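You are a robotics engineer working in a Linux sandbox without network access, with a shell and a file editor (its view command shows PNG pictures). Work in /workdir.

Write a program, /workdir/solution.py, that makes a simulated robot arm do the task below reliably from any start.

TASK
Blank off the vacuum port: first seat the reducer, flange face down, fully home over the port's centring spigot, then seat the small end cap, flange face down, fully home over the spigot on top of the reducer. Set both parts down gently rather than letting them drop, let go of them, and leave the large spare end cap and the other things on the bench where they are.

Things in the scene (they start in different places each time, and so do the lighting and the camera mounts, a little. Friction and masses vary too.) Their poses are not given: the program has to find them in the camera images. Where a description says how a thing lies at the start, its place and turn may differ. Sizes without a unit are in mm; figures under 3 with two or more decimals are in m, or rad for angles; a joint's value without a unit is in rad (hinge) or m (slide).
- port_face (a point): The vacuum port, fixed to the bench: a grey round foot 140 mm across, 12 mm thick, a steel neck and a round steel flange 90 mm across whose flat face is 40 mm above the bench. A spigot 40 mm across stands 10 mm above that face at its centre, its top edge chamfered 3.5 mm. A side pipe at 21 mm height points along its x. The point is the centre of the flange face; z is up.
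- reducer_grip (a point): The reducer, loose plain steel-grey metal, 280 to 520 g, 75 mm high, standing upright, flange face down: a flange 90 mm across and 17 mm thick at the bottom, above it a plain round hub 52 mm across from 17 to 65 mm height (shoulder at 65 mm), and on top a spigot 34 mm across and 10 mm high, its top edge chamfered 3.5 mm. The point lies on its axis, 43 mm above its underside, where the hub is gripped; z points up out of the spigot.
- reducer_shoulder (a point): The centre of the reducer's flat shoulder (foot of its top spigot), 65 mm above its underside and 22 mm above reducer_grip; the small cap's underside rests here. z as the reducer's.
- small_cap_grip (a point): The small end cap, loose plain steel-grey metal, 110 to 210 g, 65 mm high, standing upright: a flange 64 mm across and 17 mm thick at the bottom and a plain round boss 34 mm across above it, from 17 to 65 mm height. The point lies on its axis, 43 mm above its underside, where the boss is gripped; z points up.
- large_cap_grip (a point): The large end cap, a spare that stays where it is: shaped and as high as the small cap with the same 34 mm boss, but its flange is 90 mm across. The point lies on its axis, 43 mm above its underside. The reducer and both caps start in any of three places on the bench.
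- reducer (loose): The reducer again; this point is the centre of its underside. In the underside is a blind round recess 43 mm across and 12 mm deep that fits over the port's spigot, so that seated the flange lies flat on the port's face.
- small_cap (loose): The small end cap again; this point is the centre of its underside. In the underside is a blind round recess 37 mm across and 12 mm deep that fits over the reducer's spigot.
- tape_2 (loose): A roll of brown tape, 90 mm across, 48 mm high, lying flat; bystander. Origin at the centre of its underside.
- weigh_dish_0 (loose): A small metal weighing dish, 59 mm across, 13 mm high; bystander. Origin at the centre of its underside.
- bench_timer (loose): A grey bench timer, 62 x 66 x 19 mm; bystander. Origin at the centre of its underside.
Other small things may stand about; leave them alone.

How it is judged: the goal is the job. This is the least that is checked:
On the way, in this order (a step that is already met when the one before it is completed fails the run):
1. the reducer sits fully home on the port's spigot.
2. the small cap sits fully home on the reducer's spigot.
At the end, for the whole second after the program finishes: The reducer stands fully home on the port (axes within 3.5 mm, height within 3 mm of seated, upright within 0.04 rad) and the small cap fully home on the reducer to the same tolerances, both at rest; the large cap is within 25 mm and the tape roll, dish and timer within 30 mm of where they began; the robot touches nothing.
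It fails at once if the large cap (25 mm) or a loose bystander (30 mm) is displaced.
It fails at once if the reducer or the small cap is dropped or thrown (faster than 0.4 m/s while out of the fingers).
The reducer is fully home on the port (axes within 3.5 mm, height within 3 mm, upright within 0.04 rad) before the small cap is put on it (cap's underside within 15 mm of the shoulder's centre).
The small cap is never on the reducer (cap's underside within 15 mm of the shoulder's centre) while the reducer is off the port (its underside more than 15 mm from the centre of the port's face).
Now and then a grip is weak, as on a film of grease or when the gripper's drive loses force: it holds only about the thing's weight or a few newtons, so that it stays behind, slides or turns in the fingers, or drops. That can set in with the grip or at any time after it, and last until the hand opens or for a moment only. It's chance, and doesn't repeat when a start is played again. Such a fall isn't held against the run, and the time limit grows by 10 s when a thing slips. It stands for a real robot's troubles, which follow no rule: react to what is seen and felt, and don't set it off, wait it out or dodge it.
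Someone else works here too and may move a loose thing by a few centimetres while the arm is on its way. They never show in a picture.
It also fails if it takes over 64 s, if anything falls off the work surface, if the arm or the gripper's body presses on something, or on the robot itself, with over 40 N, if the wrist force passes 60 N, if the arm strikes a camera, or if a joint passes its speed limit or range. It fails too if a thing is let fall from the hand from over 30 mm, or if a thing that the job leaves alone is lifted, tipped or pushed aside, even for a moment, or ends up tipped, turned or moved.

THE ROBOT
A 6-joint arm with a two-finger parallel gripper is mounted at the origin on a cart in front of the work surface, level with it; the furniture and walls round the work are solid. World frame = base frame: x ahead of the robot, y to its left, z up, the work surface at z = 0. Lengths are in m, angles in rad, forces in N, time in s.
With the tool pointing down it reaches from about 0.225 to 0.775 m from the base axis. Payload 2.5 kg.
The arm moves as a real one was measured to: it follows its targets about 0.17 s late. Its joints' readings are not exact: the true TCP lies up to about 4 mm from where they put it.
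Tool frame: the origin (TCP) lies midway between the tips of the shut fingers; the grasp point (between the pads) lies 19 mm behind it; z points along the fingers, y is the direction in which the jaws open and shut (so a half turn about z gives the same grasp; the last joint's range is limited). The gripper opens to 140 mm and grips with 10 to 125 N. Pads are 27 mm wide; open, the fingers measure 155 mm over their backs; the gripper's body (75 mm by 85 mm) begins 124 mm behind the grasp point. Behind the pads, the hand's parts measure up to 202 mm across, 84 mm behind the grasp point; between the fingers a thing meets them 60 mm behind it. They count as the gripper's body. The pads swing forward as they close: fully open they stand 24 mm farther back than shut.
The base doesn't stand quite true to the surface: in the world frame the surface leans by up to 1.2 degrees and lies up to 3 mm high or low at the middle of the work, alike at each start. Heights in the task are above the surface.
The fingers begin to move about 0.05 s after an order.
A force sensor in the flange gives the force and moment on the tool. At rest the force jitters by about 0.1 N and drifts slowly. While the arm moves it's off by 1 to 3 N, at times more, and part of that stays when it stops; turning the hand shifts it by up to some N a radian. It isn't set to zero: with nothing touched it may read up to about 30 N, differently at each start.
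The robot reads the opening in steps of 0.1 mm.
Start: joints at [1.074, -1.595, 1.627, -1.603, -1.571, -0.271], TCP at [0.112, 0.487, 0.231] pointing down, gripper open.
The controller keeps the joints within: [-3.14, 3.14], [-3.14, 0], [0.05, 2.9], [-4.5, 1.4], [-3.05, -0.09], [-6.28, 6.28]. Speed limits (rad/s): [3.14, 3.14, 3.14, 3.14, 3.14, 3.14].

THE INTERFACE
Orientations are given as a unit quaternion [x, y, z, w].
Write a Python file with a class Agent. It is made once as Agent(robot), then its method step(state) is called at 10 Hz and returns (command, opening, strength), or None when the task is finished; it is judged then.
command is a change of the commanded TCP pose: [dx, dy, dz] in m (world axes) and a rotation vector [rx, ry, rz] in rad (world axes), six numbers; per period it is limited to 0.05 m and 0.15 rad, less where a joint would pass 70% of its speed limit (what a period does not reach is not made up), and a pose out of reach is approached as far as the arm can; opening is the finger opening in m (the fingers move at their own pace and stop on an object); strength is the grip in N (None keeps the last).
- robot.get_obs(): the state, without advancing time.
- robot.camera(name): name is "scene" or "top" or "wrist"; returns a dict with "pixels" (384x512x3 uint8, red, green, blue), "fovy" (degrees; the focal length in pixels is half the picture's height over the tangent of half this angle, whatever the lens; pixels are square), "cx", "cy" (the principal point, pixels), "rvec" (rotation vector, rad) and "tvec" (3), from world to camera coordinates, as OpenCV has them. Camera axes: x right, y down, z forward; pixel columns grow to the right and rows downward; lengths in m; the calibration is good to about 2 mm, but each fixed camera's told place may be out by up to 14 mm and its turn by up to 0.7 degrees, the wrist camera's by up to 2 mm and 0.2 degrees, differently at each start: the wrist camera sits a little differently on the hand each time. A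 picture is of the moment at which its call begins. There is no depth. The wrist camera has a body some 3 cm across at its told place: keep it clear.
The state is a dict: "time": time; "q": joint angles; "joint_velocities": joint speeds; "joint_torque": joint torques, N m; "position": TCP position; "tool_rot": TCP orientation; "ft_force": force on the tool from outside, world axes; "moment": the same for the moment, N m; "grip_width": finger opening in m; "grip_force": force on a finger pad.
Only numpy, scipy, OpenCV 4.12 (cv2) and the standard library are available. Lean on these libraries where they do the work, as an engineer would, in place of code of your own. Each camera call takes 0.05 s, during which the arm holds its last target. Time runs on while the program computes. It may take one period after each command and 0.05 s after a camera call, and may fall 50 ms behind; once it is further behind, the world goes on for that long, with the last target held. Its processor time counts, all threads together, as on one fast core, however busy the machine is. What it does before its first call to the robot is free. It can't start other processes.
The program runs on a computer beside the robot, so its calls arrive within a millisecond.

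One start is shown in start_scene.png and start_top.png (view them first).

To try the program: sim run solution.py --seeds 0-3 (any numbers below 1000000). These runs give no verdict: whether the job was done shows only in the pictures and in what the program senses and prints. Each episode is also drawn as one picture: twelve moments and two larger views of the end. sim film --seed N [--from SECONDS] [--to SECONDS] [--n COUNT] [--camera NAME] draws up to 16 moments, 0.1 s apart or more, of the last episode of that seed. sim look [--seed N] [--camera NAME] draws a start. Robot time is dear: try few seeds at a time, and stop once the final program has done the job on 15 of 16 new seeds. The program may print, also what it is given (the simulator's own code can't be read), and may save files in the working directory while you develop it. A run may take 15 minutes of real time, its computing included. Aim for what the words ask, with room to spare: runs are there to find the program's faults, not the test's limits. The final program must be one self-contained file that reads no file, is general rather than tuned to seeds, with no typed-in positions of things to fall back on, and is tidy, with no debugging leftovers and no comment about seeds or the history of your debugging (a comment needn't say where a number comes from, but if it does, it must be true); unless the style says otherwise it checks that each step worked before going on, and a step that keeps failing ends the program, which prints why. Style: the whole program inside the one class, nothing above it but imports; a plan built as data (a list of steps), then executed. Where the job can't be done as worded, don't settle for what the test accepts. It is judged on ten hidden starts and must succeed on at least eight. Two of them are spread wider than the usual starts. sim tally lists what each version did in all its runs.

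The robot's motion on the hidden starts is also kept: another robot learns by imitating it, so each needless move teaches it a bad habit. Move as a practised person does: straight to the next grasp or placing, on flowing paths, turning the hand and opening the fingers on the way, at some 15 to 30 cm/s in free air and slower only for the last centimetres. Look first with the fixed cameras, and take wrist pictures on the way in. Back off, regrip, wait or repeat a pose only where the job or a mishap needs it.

View /workdir/start_scene.png

View /workdir/start_top.png

```bash
cd /workdir; ls -la; sim --help; sim run --help; sim look --help; sim film --help; nproc; python3 -c "import cv2,scipy,numpy;print(cv2.__version__,scipy.__version__,numpy.__version__)"; python3 -c "import matplotlib"
```

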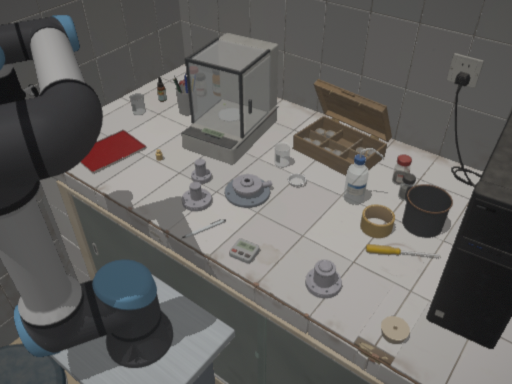

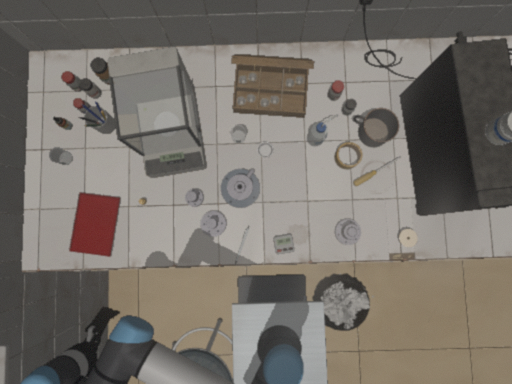

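```text
total 516
drwxr-xr-x  3 agent agent   4096 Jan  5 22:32 .
drwxr-xr-x 23 root  root    4096 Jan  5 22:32 ..
drwxr-xr-x  2 agent agent   4096 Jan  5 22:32 pics
-rw-r--r--  1 agent agent 236956 Jan  1  1970 start_scene.png
-rw-r--r--  1 agent agent 274798 Jan  1  1970 start_top.png
usage: sim [-h] {run,look,film,tally} ...

positional arguments:
  {run,look,film,tally}

options:
  -h, --help            show this help message and exit
usage: sim run [-h] [--seeds SEEDS] [--film] program

positional arguments:
  program

options:
  -h, --help     show this help message and exit
  --seeds SEEDS
  --film
usage: sim look [-h] [--seed SEED] [--camera CAMERA]

options:
  -h, --help       show this help message and exit
  --seed SEED
  --camera CAMERA
usage: sim film [-h] [--seed SEED] [--from START] [--to STOP] [--n N]
                [--camera CAMERA]

options:
  -h, --help       show this help message and exit
  --seed SEED
  --from START
  --to STOP
  --n N
  --camera CAMERA
4
4.12.0 1.16.1 2.3.5
Traceback (most recent call last):
  File "<string>", line 1, in <module>
    import matplotlib
ModuleNotFoundError: No module named 'matplotlib'
```

```bash
cd /workdir; for s in 1 2 3; do sim look --seed $s; done; sim look --seed 1 --camera wrist; ls pics; sim tally
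```

```text
picture: /workdir/pics/look_1.png
picture: /workdir/pics/look_2.png
picture: /workdir/pics/look_3.png
picture: /workdir/pics/look_4.png
look_1.png
look_2.png
look_3.png
look_4.png
no runs yet
```

View /workdir/pics/look_1.png

View /workdir/pics/look_2.png

View /workdir/pics/look_3.png

View /workdir/pics/look_4.png

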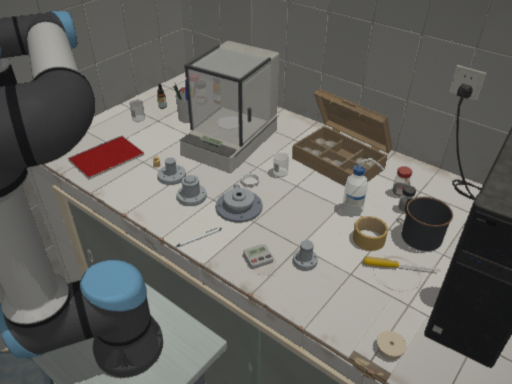

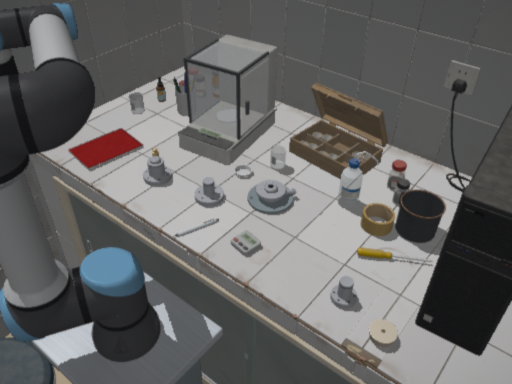

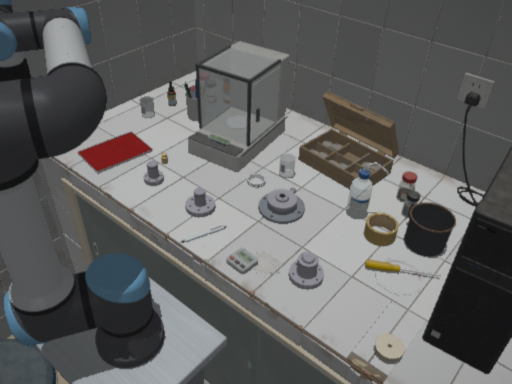

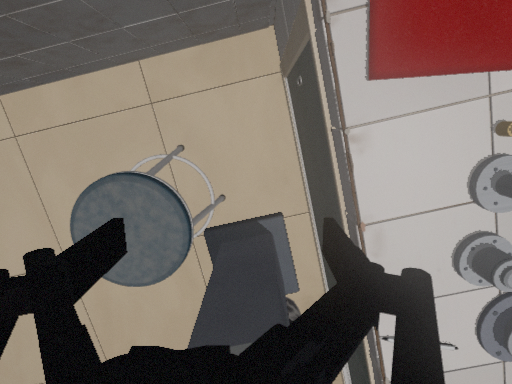

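```bash
cd /workdir; mkdir -p data dev; cat > dev/probe.py <<'E'
import numpy as np, pickle, time, os, cv2
from scipy.spatial.transform import Rotation as R
class Agent:
    def __init__(s, robot): s.r=robot
    def step(s, st):
        d={n:s.r.camera(n) for n in ('scene','top','wrist')}; d['state']=st
        n=len([f for f in os.listdir('/workdir/data') if f.startswith('start')])
        fn='/workdir/data/start_%d.pkl'%(time.time_ns()%10**12)
        pickle.dump(d,open(fn,'wb')); print(fn)
        if n<2:
          print(st)
          for k in ('scene','top','wrist'):
            c=d[k]; Rm=cv2.Rodrigues(np.array(c['rvec']))[0]; p=-Rm.T@np.array(c['tvec'])
            print(k,{a:b for a,b in c.items() if a!='pixels'},p,Rm.T)
          T=R.from_quat(st['tool_rot']).as_matrix()
          print(T, T.T@(p-st['position']),T.T@Rm.T)
        return None
E
time sim run dev/probe.py --seeds 0-11; ls data pics
```

```text
seed 0: ran (1.45 s)
  peaks (forces smoothed over 0.04 s; joint_speed as a share of its limit): {'wrist_N': 0.02, 'joint_speed': 0.0}
  printed:
    /workdir/data/start_392693646940.pkl
seed 1: ran (1.45 s)
  peaks (forces smoothed over 0.04 s; joint_speed as a share of its limit): {'wrist_N': 0.02, 'joint_speed': 0.0}
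  printed:
    /workdir/data/start_391262379888.pkl
    {'time': 0.0, 'q': array([ 1.0737  , -1.5945  ,  1.6272  , -1.6035  , -1.5708  , -0.271296]), 'joint_velocities': array([ 7.69567446e-05,  3.28903216e-05, -6.31418707e-04,  4.86565220e-05,
            8.95658549e-04,  7.65781629e-04]), 'joint_torque': array([  0.23767957, -22.59118952, -23.68749437,  -2.68014951,
             0.0482421 ,   0.03727434]), 'position': array([0.1119387 , 0.48731733, 0.23119886]), 'tool_rot': array([7.82267999e-01, 6.22942034e-01, 2.40800161e-06, 9.73522537e-07]), 'ft_force': array([ 0.67448199, -5.78585158, -2.43194005]), 'moment': array([-0.0527002 ,  0.02472131, -0.05289921]), 'grip_force': 0.0, 'grip_width': 0.14003000000000002}
    scene {'fovy': 43.0091579254689, 'cx': 248.6368115396379, 'cy': 193.8081541112361, 'rvec': array([ 2.07149965, -0.98555931,  0.47902049]), 'tvec': array([-0.26972238,  0.34076836,  1.08156741])} [-0.32271787 -0.60089078  0.94522206] [[ 0.62872422 -0.48488248  0.60794312]
     [-0.77760764 -0.39773133  0.48696628]
     [ 0.00567661 -0.7789087  -0.62711164]]
    top {'fovy': 52.69308841994744, 'cx': 255.5776392558026, 'cy': 191.5585068727511, 'rvec': array([ 2.16501489, -2.20594421,  0.09404038]), 'tvec': array([0.08801116, 0.48381923, 1.33323856])} [0.38034037 0.09091955 1.36617236] [[-0.01901449 -0.99679492  0.07770677]
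     [-0.99979176  0.01838055 -0.00886531]
     [ 0.00740861 -0.07785916 -0.99693684]]
    wrist {'fovy': 65.49237456154931, 'cx': 258.2023532542144, 'cy': 192.31683663462192, 'rvec': array([-2.88986042,  0.32484709,  0.03949227]), 'tvec': array([-0.02358385,  0.45666491,  0.57661967])} [0.15179303 0.55853476 0.45451851] [[ 9.75022355e-01 -2.15827616e-01 -5.24389921e-02]
     [-2.22105303e-01 -9.48303350e-01 -2.26693607e-01]
     [-8.01331126e-04  2.32678312e-01 -9.72553423e-01]]
    [[ 2.23886444e-01  9.74615237e-01  4.98030141e-06]
     [ 9.74615237e-01 -2.23886444e-01  1.47697978e-06]
     [ 2.55450898e-06  4.52320189e-06 -1.00000000e+00]] [ 0.07833301  0.02289903 -0.22331934] [[ 1.82707354e-03 -9.72551177e-01 -2.32681907e-01]
     [ 9.99998006e-01  1.96443434e-03 -3.58614194e-04]
     [ 8.05858986e-04 -2.32680788e-01  9.72552827e-01]]
seed 2: ran (1.45 s)
  peaks (forces smoothed over 0.04 s; joint_speed as a share of its limit): {'wrist_N': 0.02, 'joint_speed': 0.0}
  printed:
    /workdir/data/start_391294257415.pkl
    {'time': 0.0, 'q': array([ 1.0737  , -1.5945  ,  1.6272  , -1.6035  , -1.5708  , -0.271296]), 'joint_velocities': array([-2.04798482e-05, -4.54942716e-04,  5.32670634e-04,  3.63086841e-04,
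            5.17060550e-04, -4.90504710e-04]), 'joint_torque': array([ 2.29142840e-01, -2.26264746e+01, -2.37088707e+01, -2.68689219e+00,
            7.64024853e-03, -2.88369797e-02]), 'position': array([0.1119387 , 0.48731733, 0.23119886]), 'tool_rot': array([7.82267999e-01, 6.22942034e-01, 2.40800161e-06, 9.73522537e-07]), 'ft_force': array([-0.24718302, -1.8580106 , -8.16789626]), 'moment': array([ 0.05476316,  0.11807402, -0.02678499]), 'grip_force': 0.0, 'grip_width': 0.14003000000000002}
    scene {'fovy': 43.0091579254689, 'cx': 248.6368115396379, 'cy': 193.8081541112361, 'rvec': array([ 2.08022886, -0.98418676,  0.47729748]), 'tvec': array([-0.26450058,  0.31727034,  1.11100266])} [-0.34962322 -0.61542394  0.9507707 ] [[ 0.63115508 -0.48671681  0.60394537]
     [-0.77561287 -0.40429477  0.48473747]
     [ 0.00824208 -0.77437232 -0.63267652]]
    top {'fovy': 52.69308841994744, 'cx': 255.5776392558026, 'cy': 191.5585068727511, 'rvec': array([ 2.13582282, -2.20217815,  0.11274164]), 'tvec': array([0.09175983, 0.51264493, 1.35858951])} [0.37332292 0.07985677 1.40400963] [[-3.05660630e-02 -9.94268359e-01  1.02450702e-01]
     [-9.99532678e-01  3.04437378e-02 -2.75775193e-03]
     [-3.77036807e-04 -1.02487118e-01 -9.94734260e-01]]
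    wrist {'fovy': 65.49237456154931, 'cx': 258.2023532542144, 'cy': 192.31683663462192, 'rvec': array([-2.88986042,  0.32484709,  0.03949227]), 'tvec': array([-0.0235821 ,  0.45666325,  0.57662004])} [0.15179099 0.55853365 0.45451926] [[ 9.75022355e-01 -2.15827616e-01 -5.24389921e-02]
     [-2.22105303e-01 -9.48303350e-01 -2.26693607e-01]
     [-8.01331126e-04  2.32678312e-01 -9.72553423e-01]]
    [[ 2.23886444e-01  9.74615237e-01  4.98030141e-06]
     [ 9.74615237e-01 -2.23886444e-01  1.47697978e-06]
     [ 2.55450898e-06  4.52320189e-06 -1.00000000e+00]] [ 0.07833147  0.02289729 -0.2233201 ] [[ 1.82707354e-03 -9.72551177e-01 -2.32681907e-01]
     [ 9.99998006e-01  1.96443434e-03 -3.58614194e-04]
     [ 8.05858986e-04 -2.32680788e-01  9.72552827e-01]]
seed 3: ran (1.45 s)
  peaks (forces smoothed over 0.04 s; joint_speed as a share of its limit): {'wrist_N': 0.02, 'joint_speed': 0.0}
  printed:
    /workdir/data/start_391338917932.pkl
seed 4: ran (1.45 s)
  peaks (forces smoothed over 0.04 s; joint_speed as a share of its limit): {'wrist_N': 0.02, 'joint_speed': 0.0}
  printed:
    /workdir/data/start_396862915113.pkl
seed 5: ran (1.45 s)
  peaks (forces smoothed over 0.04 s; joint_speed as a share of its limit): {'wrist_N': 0.02, 'joint_speed': 0.0}
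  printed:
    /workdir/data/start_396826905879.pkl
seed 6: ran (1.45 s)
  peaks (forces smoothed over 0.04 s; joint_speed as a share of its limit): {'wrist_N': 0.02, 'joint_speed': 0.0}
  printed:
    /workdir/data/start_396970660304.pkl
seed 7: ran (1.45 s)
  peaks (forces smoothed over 0.04 s; joint_speed as a share of its limit): {'wrist_N': 0.02, 'joint_speed': 0.0}
  printed:
    /workdir/data/start_398744393297.pkl
seed 8: ran (1.45 s)
  peaks (forces smoothed over 0.04 s; joint_speed as a share of its limit): {'wrist_N': 0.02, 'joint_speed': 0.0}
  printed:
    /workdir/data/start_402022616322.pkl
seed 9: ran (1.45 s)
  peaks (forces smoothed over 0.04 s; joint_speed as a share of its limit): {'wrist_N': 0.02, 'joint_speed': 0.0}
  printed:
    /workdir/data/start_402018567486.pkl
seed 10: ran (1.45 s)
  peaks (forces smoothed over 0.04 s; joint_speed as a share of its limit): {'wrist_N': 0.02, 'joint_speed': 0.0}
  printed:
    /workdir/data/start_401532521561.pkl
seed 11: ran (1.45 s)
  peaks (forces smoothed over 0.04 s; joint_speed as a share of its limit): {'wrist_N': 0.02, 'joint_speed': 0.0}
  printed:
    /workdir/data/start_403485933732.pkl
12 run
data:
start_391262379888.pkl
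start_391294257415.pkl
start_391338917932.pkl
start_392693646940.pkl
start_396826905879.pkl
start_396862915113.pkl
start_396970660304.pkl
start_398744393297.pkl
start_401532521561.pkl
start_402018567486.pkl
start_402022616322.pkl
start_403485933732.pkl

pics:
look_1.png
look_2.png
look_3.png
look_4.png

real	0m16.049s
user	0m0.032s
sys	0m0.000s
```

```bash
cd /workdir; cat > dev/m.py <<'E'
import pickle,glob,cv2,numpy as np
fs=sorted(glob.glob('data/start*'))
for cam,(x0,x1,y0,y1) in dict(top=(120,420,110,290),scene=(110,410,135,325)).items():
    ims=[cv2.resize(pickle.load(open(f,'rb'))[cam]['pixels'][y0:y1,x0:x1,::-1],None,fx=2,fy=2,interpolation=cv2.INTER_CUBIC) for f in fs]
    cv2.imwrite('dev/%s.png'%cam,np.vstack([np.hstack(ims[i:i+3]) for i in range(0,12,3)]))
E
python3 dev/m.py
```

View /workdir/dev/top.png

View /workdir/dev/scene.png

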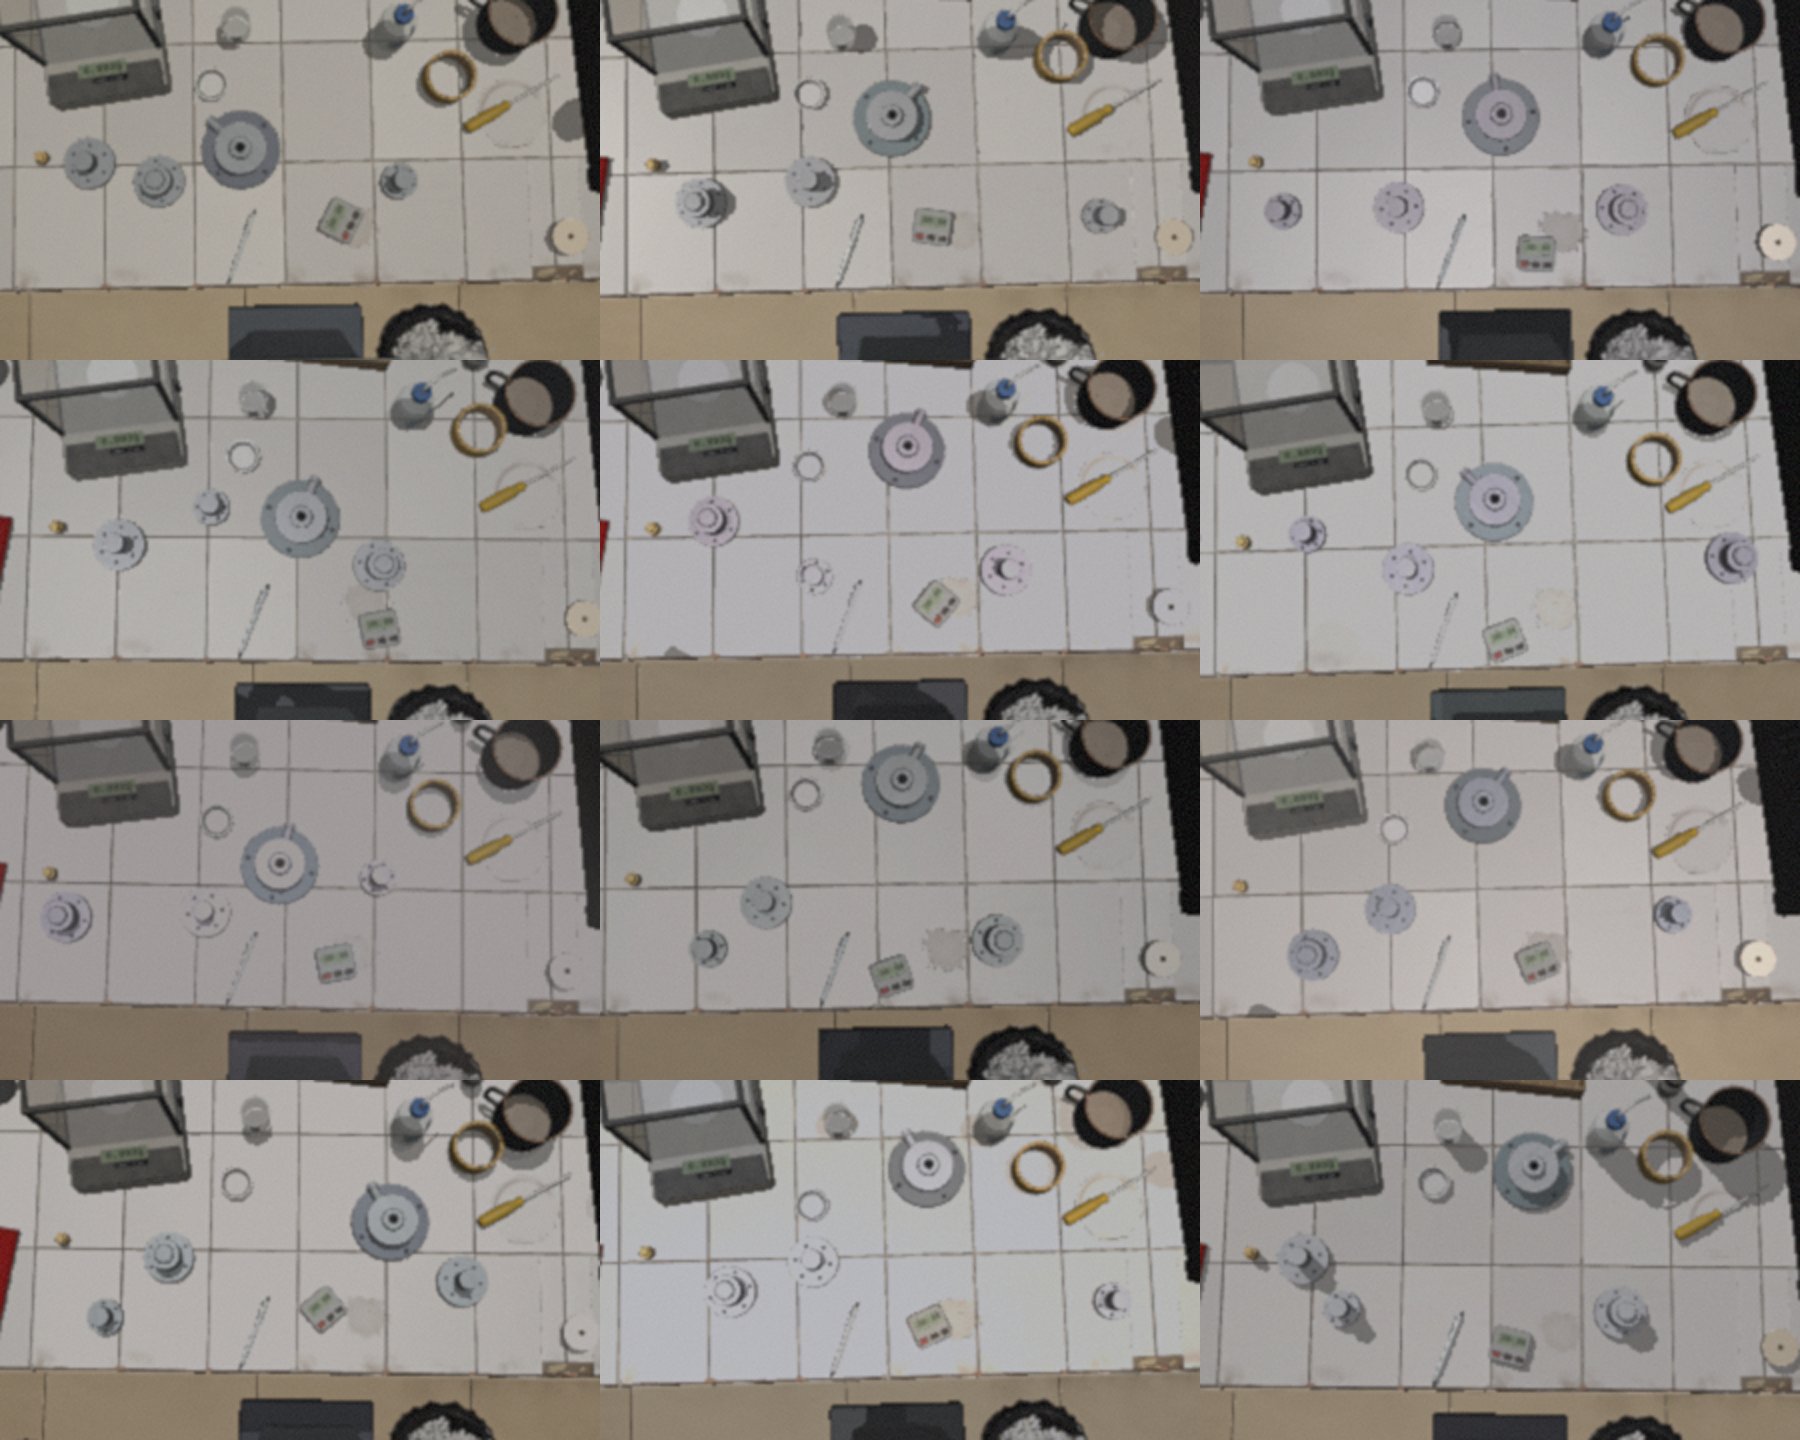

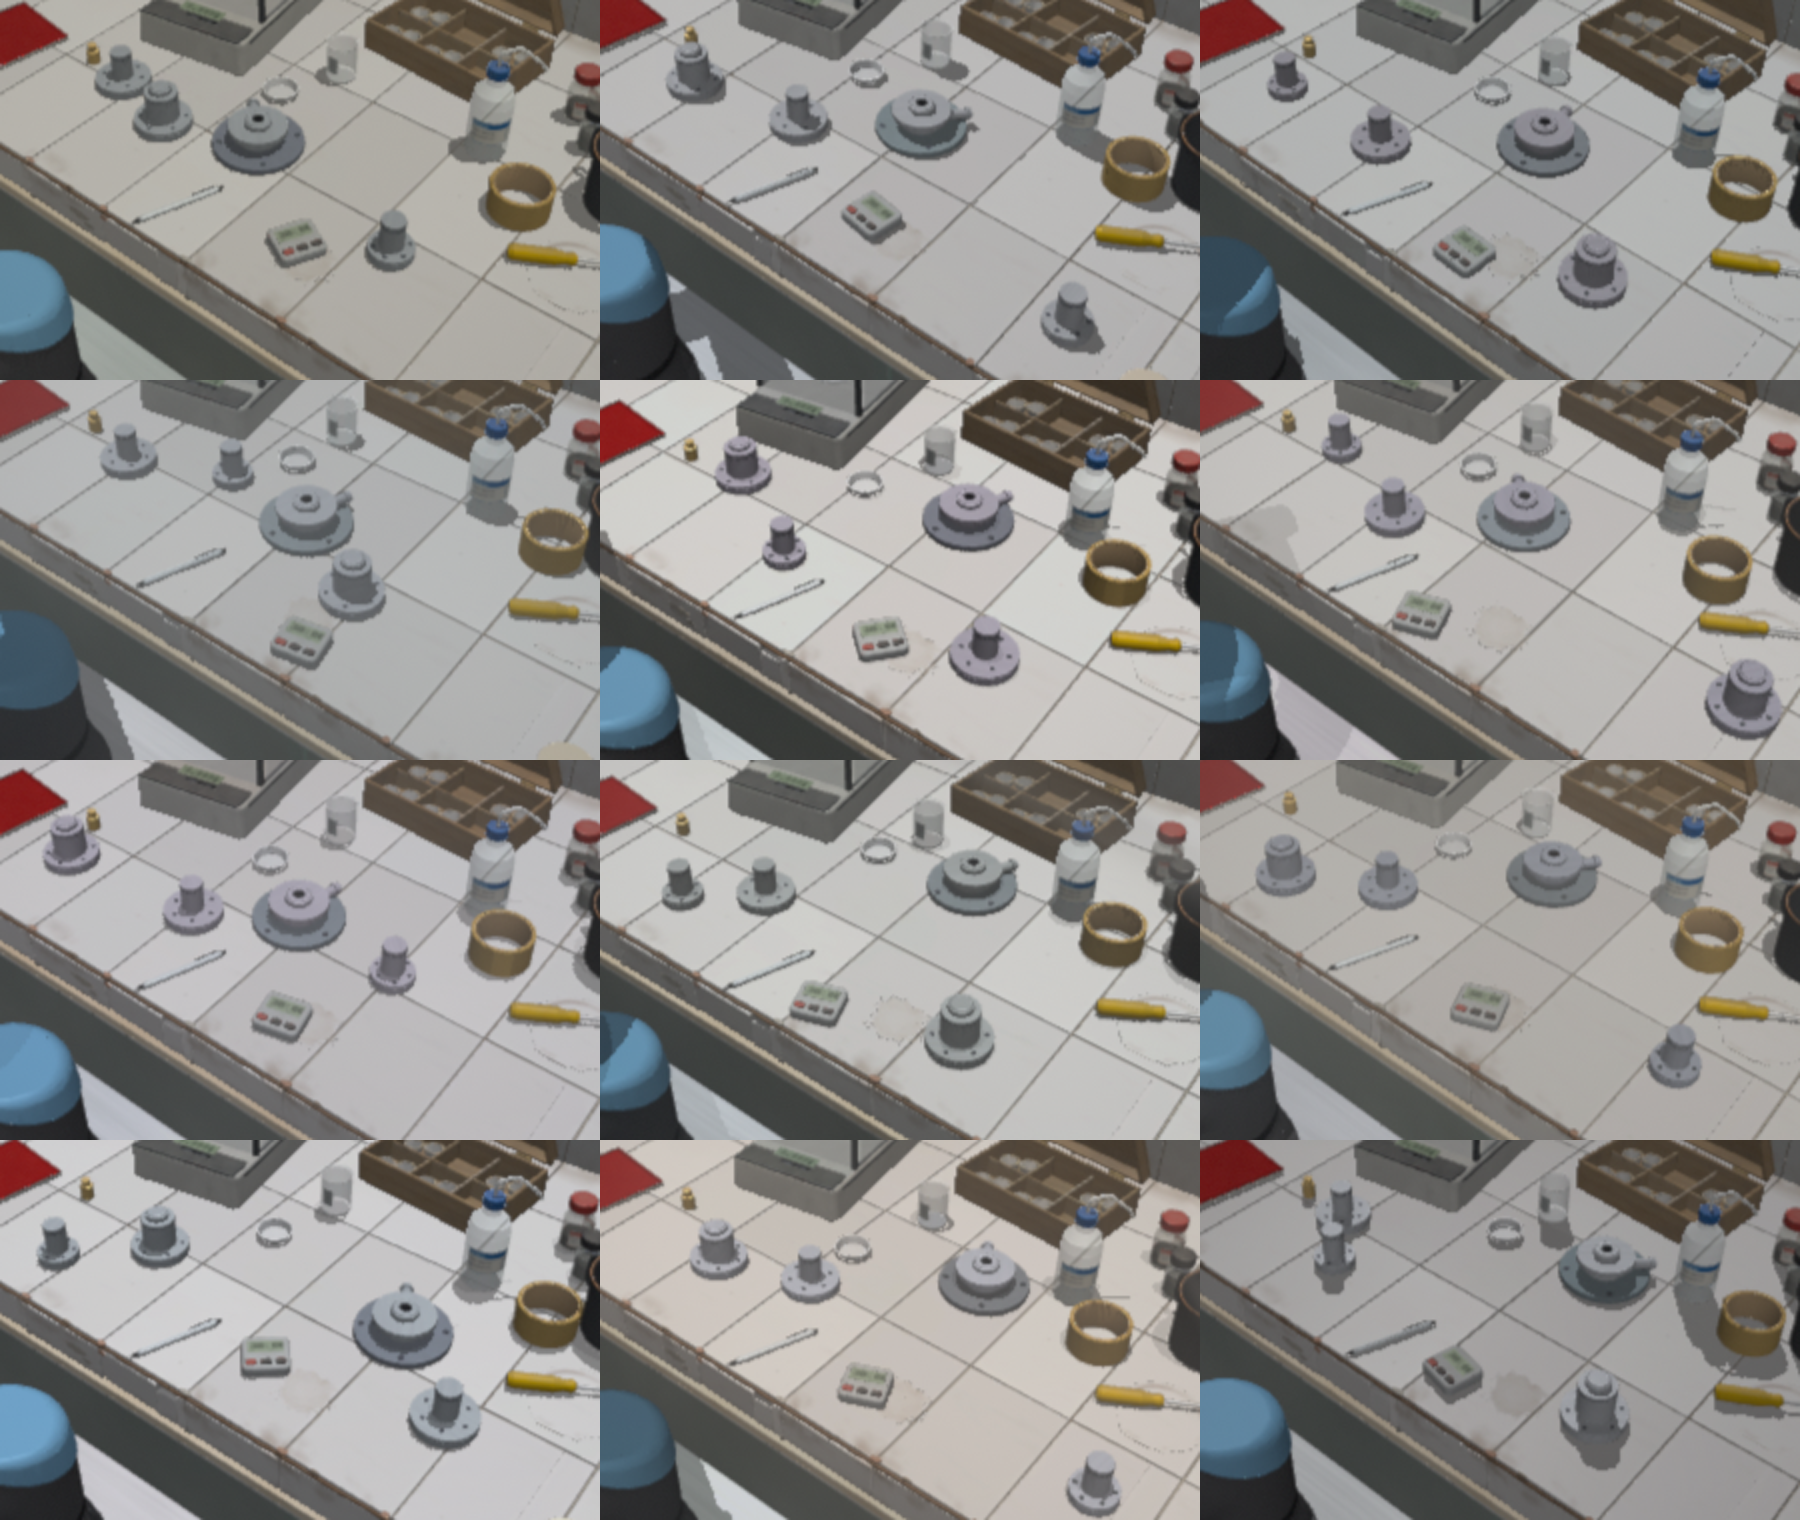

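```bash
cd /workdir; cat > dev/vis.py <<'E'
import numpy as np, cv2
from scipy import ndimage
SH={'port':[(.070,0,.012),(.045,.023,.040),(.020,.040,.0485)],
    'reducer':[(.045,0,.017),(.026,.017,.065),(.017,.065,.0735)],
    'small':[(.032,0,.017),(.017,.017,.065)],
    'large':[(.045,0,.017),(.017,.017,.065)]}
def view(c,sig=.7,eps=3.):
    R=cv2.Rodrigues(np.array(c['rvec']))[0]; t=np.array(c['tvec']); f=192/np.tan(np.radians(c['fovy'])/2)
    K=np.array([[f,0,c['cx']],[0,f,c['cy']],[0,0,1]])
    g=cv2.GaussianBlur(c['pixels'].astype(np.float32).mean(2),(0,0),sig)
    gx=cv2.Sobel(g,-1,1,0,scale=1/8);gy=cv2.Sobel(g,-1,0,1,scale=1/8)
    n=np.sqrt(gx*gx+gy*gy+eps**2);a=gx/n;b=gy/n
    return dict(P=K@R,eye=-R.T@t,feat=cv2.merge([a*a-b*b,2*a*b,a,b]),img=c['pixels'])
def proj(v,X):
    h=(X-v['eye'])@v['P'].T
    return h[...,:2]/h[...,2:]
def edges(name,at,v,step):
    e=v['eye']-at; az=np.arctan2(e[1],e[0]); d=np.hypot(*e[:2]); out=[]
    for r,z0,z1 in SH[name]:
        a=np.linspace(0,2*np.pi,max(8,int(2*np.pi*r/step)),endpoint=False)
        u=np.c_[np.cos(a),np.sin(a),0*a]; t=np.c_[-u[:,1],u[:,0],0*a]
        face=(u@e-r)/np.linalg.norm(e)
        wide=face*(z1-z0)>.002
        out.append(np.c_[r*u+[0,0,z1],t,wide])
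        out.append(np.c_[r*u+[0,0,z0],-t,wide][wide])
        if d>r:
            z=np.arange(z0+step/2,z1,step*np.linalg.norm(e)/d)
            for s in(1,-1):
                b=az+s*np.arccos(r/d)
                out.append(np.array([[r*np.cos(b),r*np.sin(b),k,0,0,-s,1] for k in z]).reshape(-1,7))
    E=np.vstack(out); p=E[:,:3]; ray=e-p; ok=np.ones(len(p),bool)
    for r,z0,z1 in SH[name]:
        lo=np.maximum((z0-p[:,2])/ray[:,2],0); hi=(z1-p[:,2])/ray[:,2]
        s=np.clip(-(p[:,:2]*ray[:,:2]).sum(1)/(ray[:,:2]**2).sum(1),lo,hi)
        ok&=~((hi>1e-6)&(np.linalg.norm(p[:,:2]+s[:,None]*ray[:,:2],axis=1)<r-2e-4))
    E=E[ok]; p=E[:,:3]
    t=proj(v,at+p+1e-3*E[:,3:6])-proj(v,at+p); t/=np.linalg.norm(t,axis=1)[:,None]
    return p,np.c_[t[:,1],-t[:,0]],E[:,6]
def score(name,v,G,step=.012):
    p,n,pol=edges(name,G.mean(0),v,step)
    W=np.c_[(n[:,0]**2-n[:,1]**2)*(1-pol/2),2*n[:,0]*n[:,1]*(1-pol/2),n*pol[:,None]/2].astype(np.float32)
    A=((G-v['eye'])@v['P'].T).astype(np.float32);B=(p@v['P'].T).astype(np.float32)
    x,y,w=(A[:,i,None]+B[:,i] for i in range(3))
    F=cv2.remap(v['feat'],x/w,y/w,cv2.INTER_LINEAR)
    return F.reshape(len(G),-1)@W.ravel()/len(p)
E
cat > dev/t1.py <<'E'
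import pickle,glob,time
from vis import *
cv2.setNumThreads(1)
xs=np.arange(.2,.8,.004);ys=np.arange(-.54,.54,.004)
G=np.stack(np.meshgrid(xs,ys,[0.],indexing='ij'),-1)[:,:,0]
ims=[]
for f in sorted(glob.glob('../data/start*')):
    d=pickle.load(open(f,'rb'));t0=time.time();vs=[view(d[c]) for c in('top','scene')]
    line='';im=[cv2.resize(v['img'][...,::-1],None,fx=3,fy=3) for v in vs]
    for name in SH:
        M=[]
        for v in vs:
            S=np.zeros(G.shape[:2],np.float32)
            for i in range(0,len(xs),30):
                for j in range(0,len(ys),30):
                    g=G[i:i+30,j:j+30];S[i:i+30,j:j+30]=score(name,v,g.reshape(-1,3)).reshape(g.shape[:2])
            M.append(S)
        T=M[0]+cv2.dilate(M[1],cv2.getStructuringElement(cv2.MORPH_ELLIPSE,(23,23)))
        line+='\n  %-8s'%name
        for k in range(3):
            i,j=np.unravel_index(T.argmax(),T.shape)
            near=np.linalg.norm(G-G[i,j],axis=2)<.046
            a,b=np.unravel_index(np.where(near,M[1],-1).argmax(),T.shape)
            line+=' (%.3f %.3f) %.2f+%.2f d%3.0f %3.0f|'%(*G[i,j,:2],M[0][i,j],M[1][a,b],*(1e3*(G[a,b]-G[i,j]))[:2]);T[near]=-1
            if k==0:
                for v,I,at in zip(vs,im,(G[i,j],G[a,b])):
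                    for q in proj(v,at+edges(name,at,v,.006)[0]): cv2.circle(I,tuple((q*3+1).round().astype(int).tolist()),1,(0,0,255),-1)
    print(f,round(time.time()-t0,2),line)
    ims.append(np.hstack([im[0][330:870,360:1260],im[1][420:960,330:1230]]))
cv2.imwrite('o.png',np.vstack(ims[-3:]))
E
cd dev; python3 t1.py
```

View /workdir/dev/o.png

```text
../data/start_391262379888.pkl 0.33 
  port     (0.512 0.132) 0.76+0.60 d 16 -16| (0.560 0.124) 0.08+0.60 d-32  -8| (0.456 0.276) 0.34+0.32 d -4 -36|
  reducer  (0.460 0.276) 0.52+0.69 d 12 -16| (0.516 0.132) 0.55+0.34 d 24   0| (0.492 0.404) 0.42+0.42 d 12 -20|
  small    (0.448 -0.140) 0.54+0.69 d 16 -20| (0.460 0.284) 0.43+0.39 d  0 -28| (0.464 -0.204) 0.12+0.69 d  0  44|
  large    (0.492 0.396) 0.56+0.68 d 12 -12| (0.516 0.132) 0.61+0.52 d 24   0| (0.456 0.272) 0.59+0.53 d 16 -12|
../data/start_391294257415.pkl 0.32 
  port     (0.596 0.036) 0.69+0.64 d-16  12| (0.604 0.084) 0.07+0.64 d-24 -36| (0.556 0.072) 0.01+0.64 d 24 -24|
  reducer  (0.456 0.380) 0.39+0.55 d-20  12| (0.600 0.036) 0.50+0.40 d-44 -12| (0.488 0.176) 0.32+0.41 d-20  12|
  small    (0.412 -0.332) 0.57+0.63 d-20  12| (0.480 0.168) 0.38+0.47 d-24  16| (0.648 0.180) 0.43+0.35 d-20   8|
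  large    (0.488 0.180) 0.37+0.70 d-20  16| (0.600 0.036) 0.53+0.39 d  0  28| (0.700 -0.280) 0.45+0.39 d 12  32|
../data/start_391338917932.pkl 0.32 
  port     (0.592 0.016) 0.75+0.67 d -8  12| (0.612 0.060) 0.07+0.67 d-28 -32| (0.556 0.048) 0.07+0.67 d 28 -20|
  reducer  (0.420 -0.200) 0.56+0.70 d -4  16| (0.596 0.012) 0.56+0.38 d  8  28| (0.424 0.196) 0.38+0.39 d  0  12|
  small    (0.428 0.408) 0.64+0.72 d-12   0| (0.428 0.212) 0.33+0.47 d-16 -12| (0.632 0.152) 0.46+0.33 d -4  16|
  large    (0.432 0.196) 0.53+0.77 d-12   8| (0.420 -0.200) 0.51+0.56 d -4  12| (0.592 0.012) 0.56+0.49 d  8  24|
../data/start_392693646940.pkl 0.32 
  port     (0.540 0.036) 0.77+0.59 d -4   0| (0.540 -0.012) 0.03+0.58 d -8  44| (0.520 0.080) -0.00+0.58 d 12 -44|
  reducer  (0.456 -0.100) 0.35+0.63 d -8  -4| (0.540 0.036) 0.55+0.34 d-28 -24| (0.500 0.356) 0.33+0.42 d-12  -4|
  small    (0.560 0.188) 0.47+0.68 d -8   4| (0.536 0.232) 0.15+0.68 d 16 -40| (0.648 0.136) 0.48+0.29 d  0  -4|
  large    (0.496 0.356) 0.40+0.70 d-12   0| (0.544 0.040) 0.60+0.46 d  4   4| (0.696 -0.288) 0.50+0.42 d 24  16|
../data/start_396826905879.pkl 0.32 
  port     (0.648 0.004) 0.79+0.66 d -4   0| (0.632 -0.040) 0.05+0.66 d 12  44| (0.600 0.004) -0.01+0.66 d 44   0|
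  reducer  (0.528 0.352) 0.44+0.65 d-16  -4| (0.652 0.004) 0.57+0.43 d 16  16| (0.652 -0.224) 0.43+0.29 d 36   0|
  small    (0.420 0.172) 0.42+0.73 d -4  -4| (0.532 0.360) 0.45+0.43 d-24 -28| (0.400 0.128) 0.11+0.73 d 16  40|
  large    (0.652 0.004) 0.61+0.54 d 12  12| (0.432 -0.164) 0.38+0.71 d -4  -4| (0.524 0.348) 0.38+0.54 d -8  -4|
../data/start_396862915113.pkl 0.32 
  port     (0.564 0.028) 0.67+0.64 d  0  -4| (0.548 -0.016) 0.07+0.64 d 16  40| (0.548 0.072) 0.06+0.61 d 12 -44|
  reducer  (0.448 -0.384) 0.55+0.75 d  8  -4| (0.568 0.024) 0.48+0.36 d 12  12| (0.444 -0.432) 0.10+0.75 d 12  44|
  small    (0.520 0.356) 0.45+0.74 d-12  -4| (0.612 0.152) 0.56+0.31 d  0   4| (0.468 0.332) 0.11+0.74 d 40  20|
  large    (0.444 0.176) 0.39+0.77 d  0   0| (0.564 0.024) 0.53+0.47 d 12  16| (0.448 -0.380) 0.48+0.50 d  8 -12|
../data/start_396970660304.pkl 0.32 
  port     (0.536 0.048) 0.77+0.63 d 12  20| (0.432 0.416) 0.34+0.36 d-12   8| (0.560 0.096) 0.03+0.63 d-12 -28|
  reducer  (0.432 0.428) 0.53+0.63 d  4  20| (0.540 0.048) 0.58+0.38 d-20   8| (0.448 0.472) 0.16+0.63 d-12 -24|
  small    (0.516 -0.132) 0.30+0.69 d 12  24| (0.612 0.164) 0.48+0.38 d 12  24| (0.432 0.436) 0.42+0.43 d  8   0|
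  large    (0.540 0.052) 0.66+0.45 d 20  32| (0.448 0.172) 0.35+0.72 d  8  28| (0.432 0.420) 0.45+0.51 d  0  24|
../data/start_398744393297.pkl 0.32 
  port     (0.680 -0.004) 0.67+0.65 d-16  -4| (0.676 -0.052) 0.08+0.65 d-12  44| (0.636 -0.020) 0.00+0.65 d 28  12|
  reducer  (0.404 -0.168) 0.53+0.71 d-20   0| (0.688 -0.008) 0.45+0.41 d  0  12| (0.472 0.240) 0.34+0.46 d-16  -8|
  small    (0.396 0.332) 0.58+0.76 d-16  -4| (0.340 0.324) 0.19+0.76 d 40   4| (0.748 0.120) 0.47+0.35 d-24  -8|
  large    (0.468 0.232) 0.51+0.78 d -8   0| (0.404 -0.164) 0.54+0.53 d-16  -4| (0.684 -0.004) 0.55+0.50 d  4   8|
../data/start_401532521561.pkl 0.32 
  port     (0.648 0.032) 0.74+0.61 d 20   8| (0.664 0.076) 0.03+0.61 d  4 -36| (0.672 -0.008) 0.02+0.59 d -4  44|
  reducer  (0.388 0.344) 0.54+0.70 d 16   8| (0.656 0.032) 0.48+0.33 d 36  20| (0.444 0.332) 0.03+0.70 d-40  20|
  small    (0.440 -0.300) 0.55+0.67 d 16   0| (0.388 0.352) 0.45+0.39 d  0   0| (0.356 -0.448) 0.38+0.34 d 20   4|
  large    (0.464 0.200) 0.52+0.77 d 16  12| (0.388 0.336) 0.55+0.50 d 16  12| (0.652 0.032) 0.54+0.47 d 36  20|
../data/start_402018567486.pkl 0.32 
  port     (0.564 -0.116) 0.70+0.67 d-12   4| (0.540 -0.156) 0.01+0.67 d 12  44| (0.572 -0.068) 0.02+0.62 d-20 -40|
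  reducer  (0.496 0.276) 0.52+0.71 d-12  12| (0.572 -0.124) 0.55+0.38 d-44  -4| (0.456 -0.248) 0.43+0.44 d-16   8|
  small    (0.392 0.388) 0.54+0.70 d-20   8| (0.628 0.156) 0.58+0.39 d -4  20| (0.332 0.392) 0.17+0.70 d 40   4|
  large    (0.456 -0.248) 0.55+0.73 d -8   8| (0.564 -0.120) 0.59+0.49 d  4  16| (0.496 0.276) 0.54+0.50 d-16   8|
../data/start_402022616322.pkl 0.33 
  port     (0.652 -0.044) 0.77+0.61 d 20   0| (0.692 -0.068) 0.09+0.61 d-20  24| (0.668 0.000) 0.07+0.61 d  4 -44|
  reducer  (0.440 0.304) 0.36+0.64 d 12   0| (0.660 -0.052) 0.56+0.37 d 32  20| (0.448 0.352) 0.06+0.64 d  4 -44|
  small    (0.408 -0.368) 0.40+0.73 d 16   0| (0.592 0.160) 0.49+0.37 d 16   0| (0.456 -0.400) 0.08+0.73 d-32  32|
  large    (0.656 -0.044) 0.61+0.50 d 32   8| (0.488 0.160) 0.33+0.66 d 12   0| (0.656 -0.248) 0.47+0.36 d 40  16|
../data/start_403485933732.pkl 0.32 
  port     (0.648 -0.032) 0.66+0.46 d -4  -4| (0.656 -0.264) 0.33+0.23 d -4  -8| (0.604 -0.052) 0.09+0.46 d 40  16|
  reducer  (0.656 -0.032) 0.49+0.30 d 12   4| (0.400 -0.184) 0.37+0.35 d -4  -4| (0.680 -0.268) 0.32+0.30 d 24  12|
  small    (0.620 0.140) 0.49+0.31 d -4  -4| (0.400 0.296) 0.30+0.45 d -8 -12| (0.340 -0.004) 0.37+0.35 d-12   4|
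  large    (0.652 -0.032) 0.53+0.32 d 16   8| (0.680 -0.264) 0.44+0.38 d 24   8| (0.484 0.372) 0.34+0.40 d-16 -28|
```

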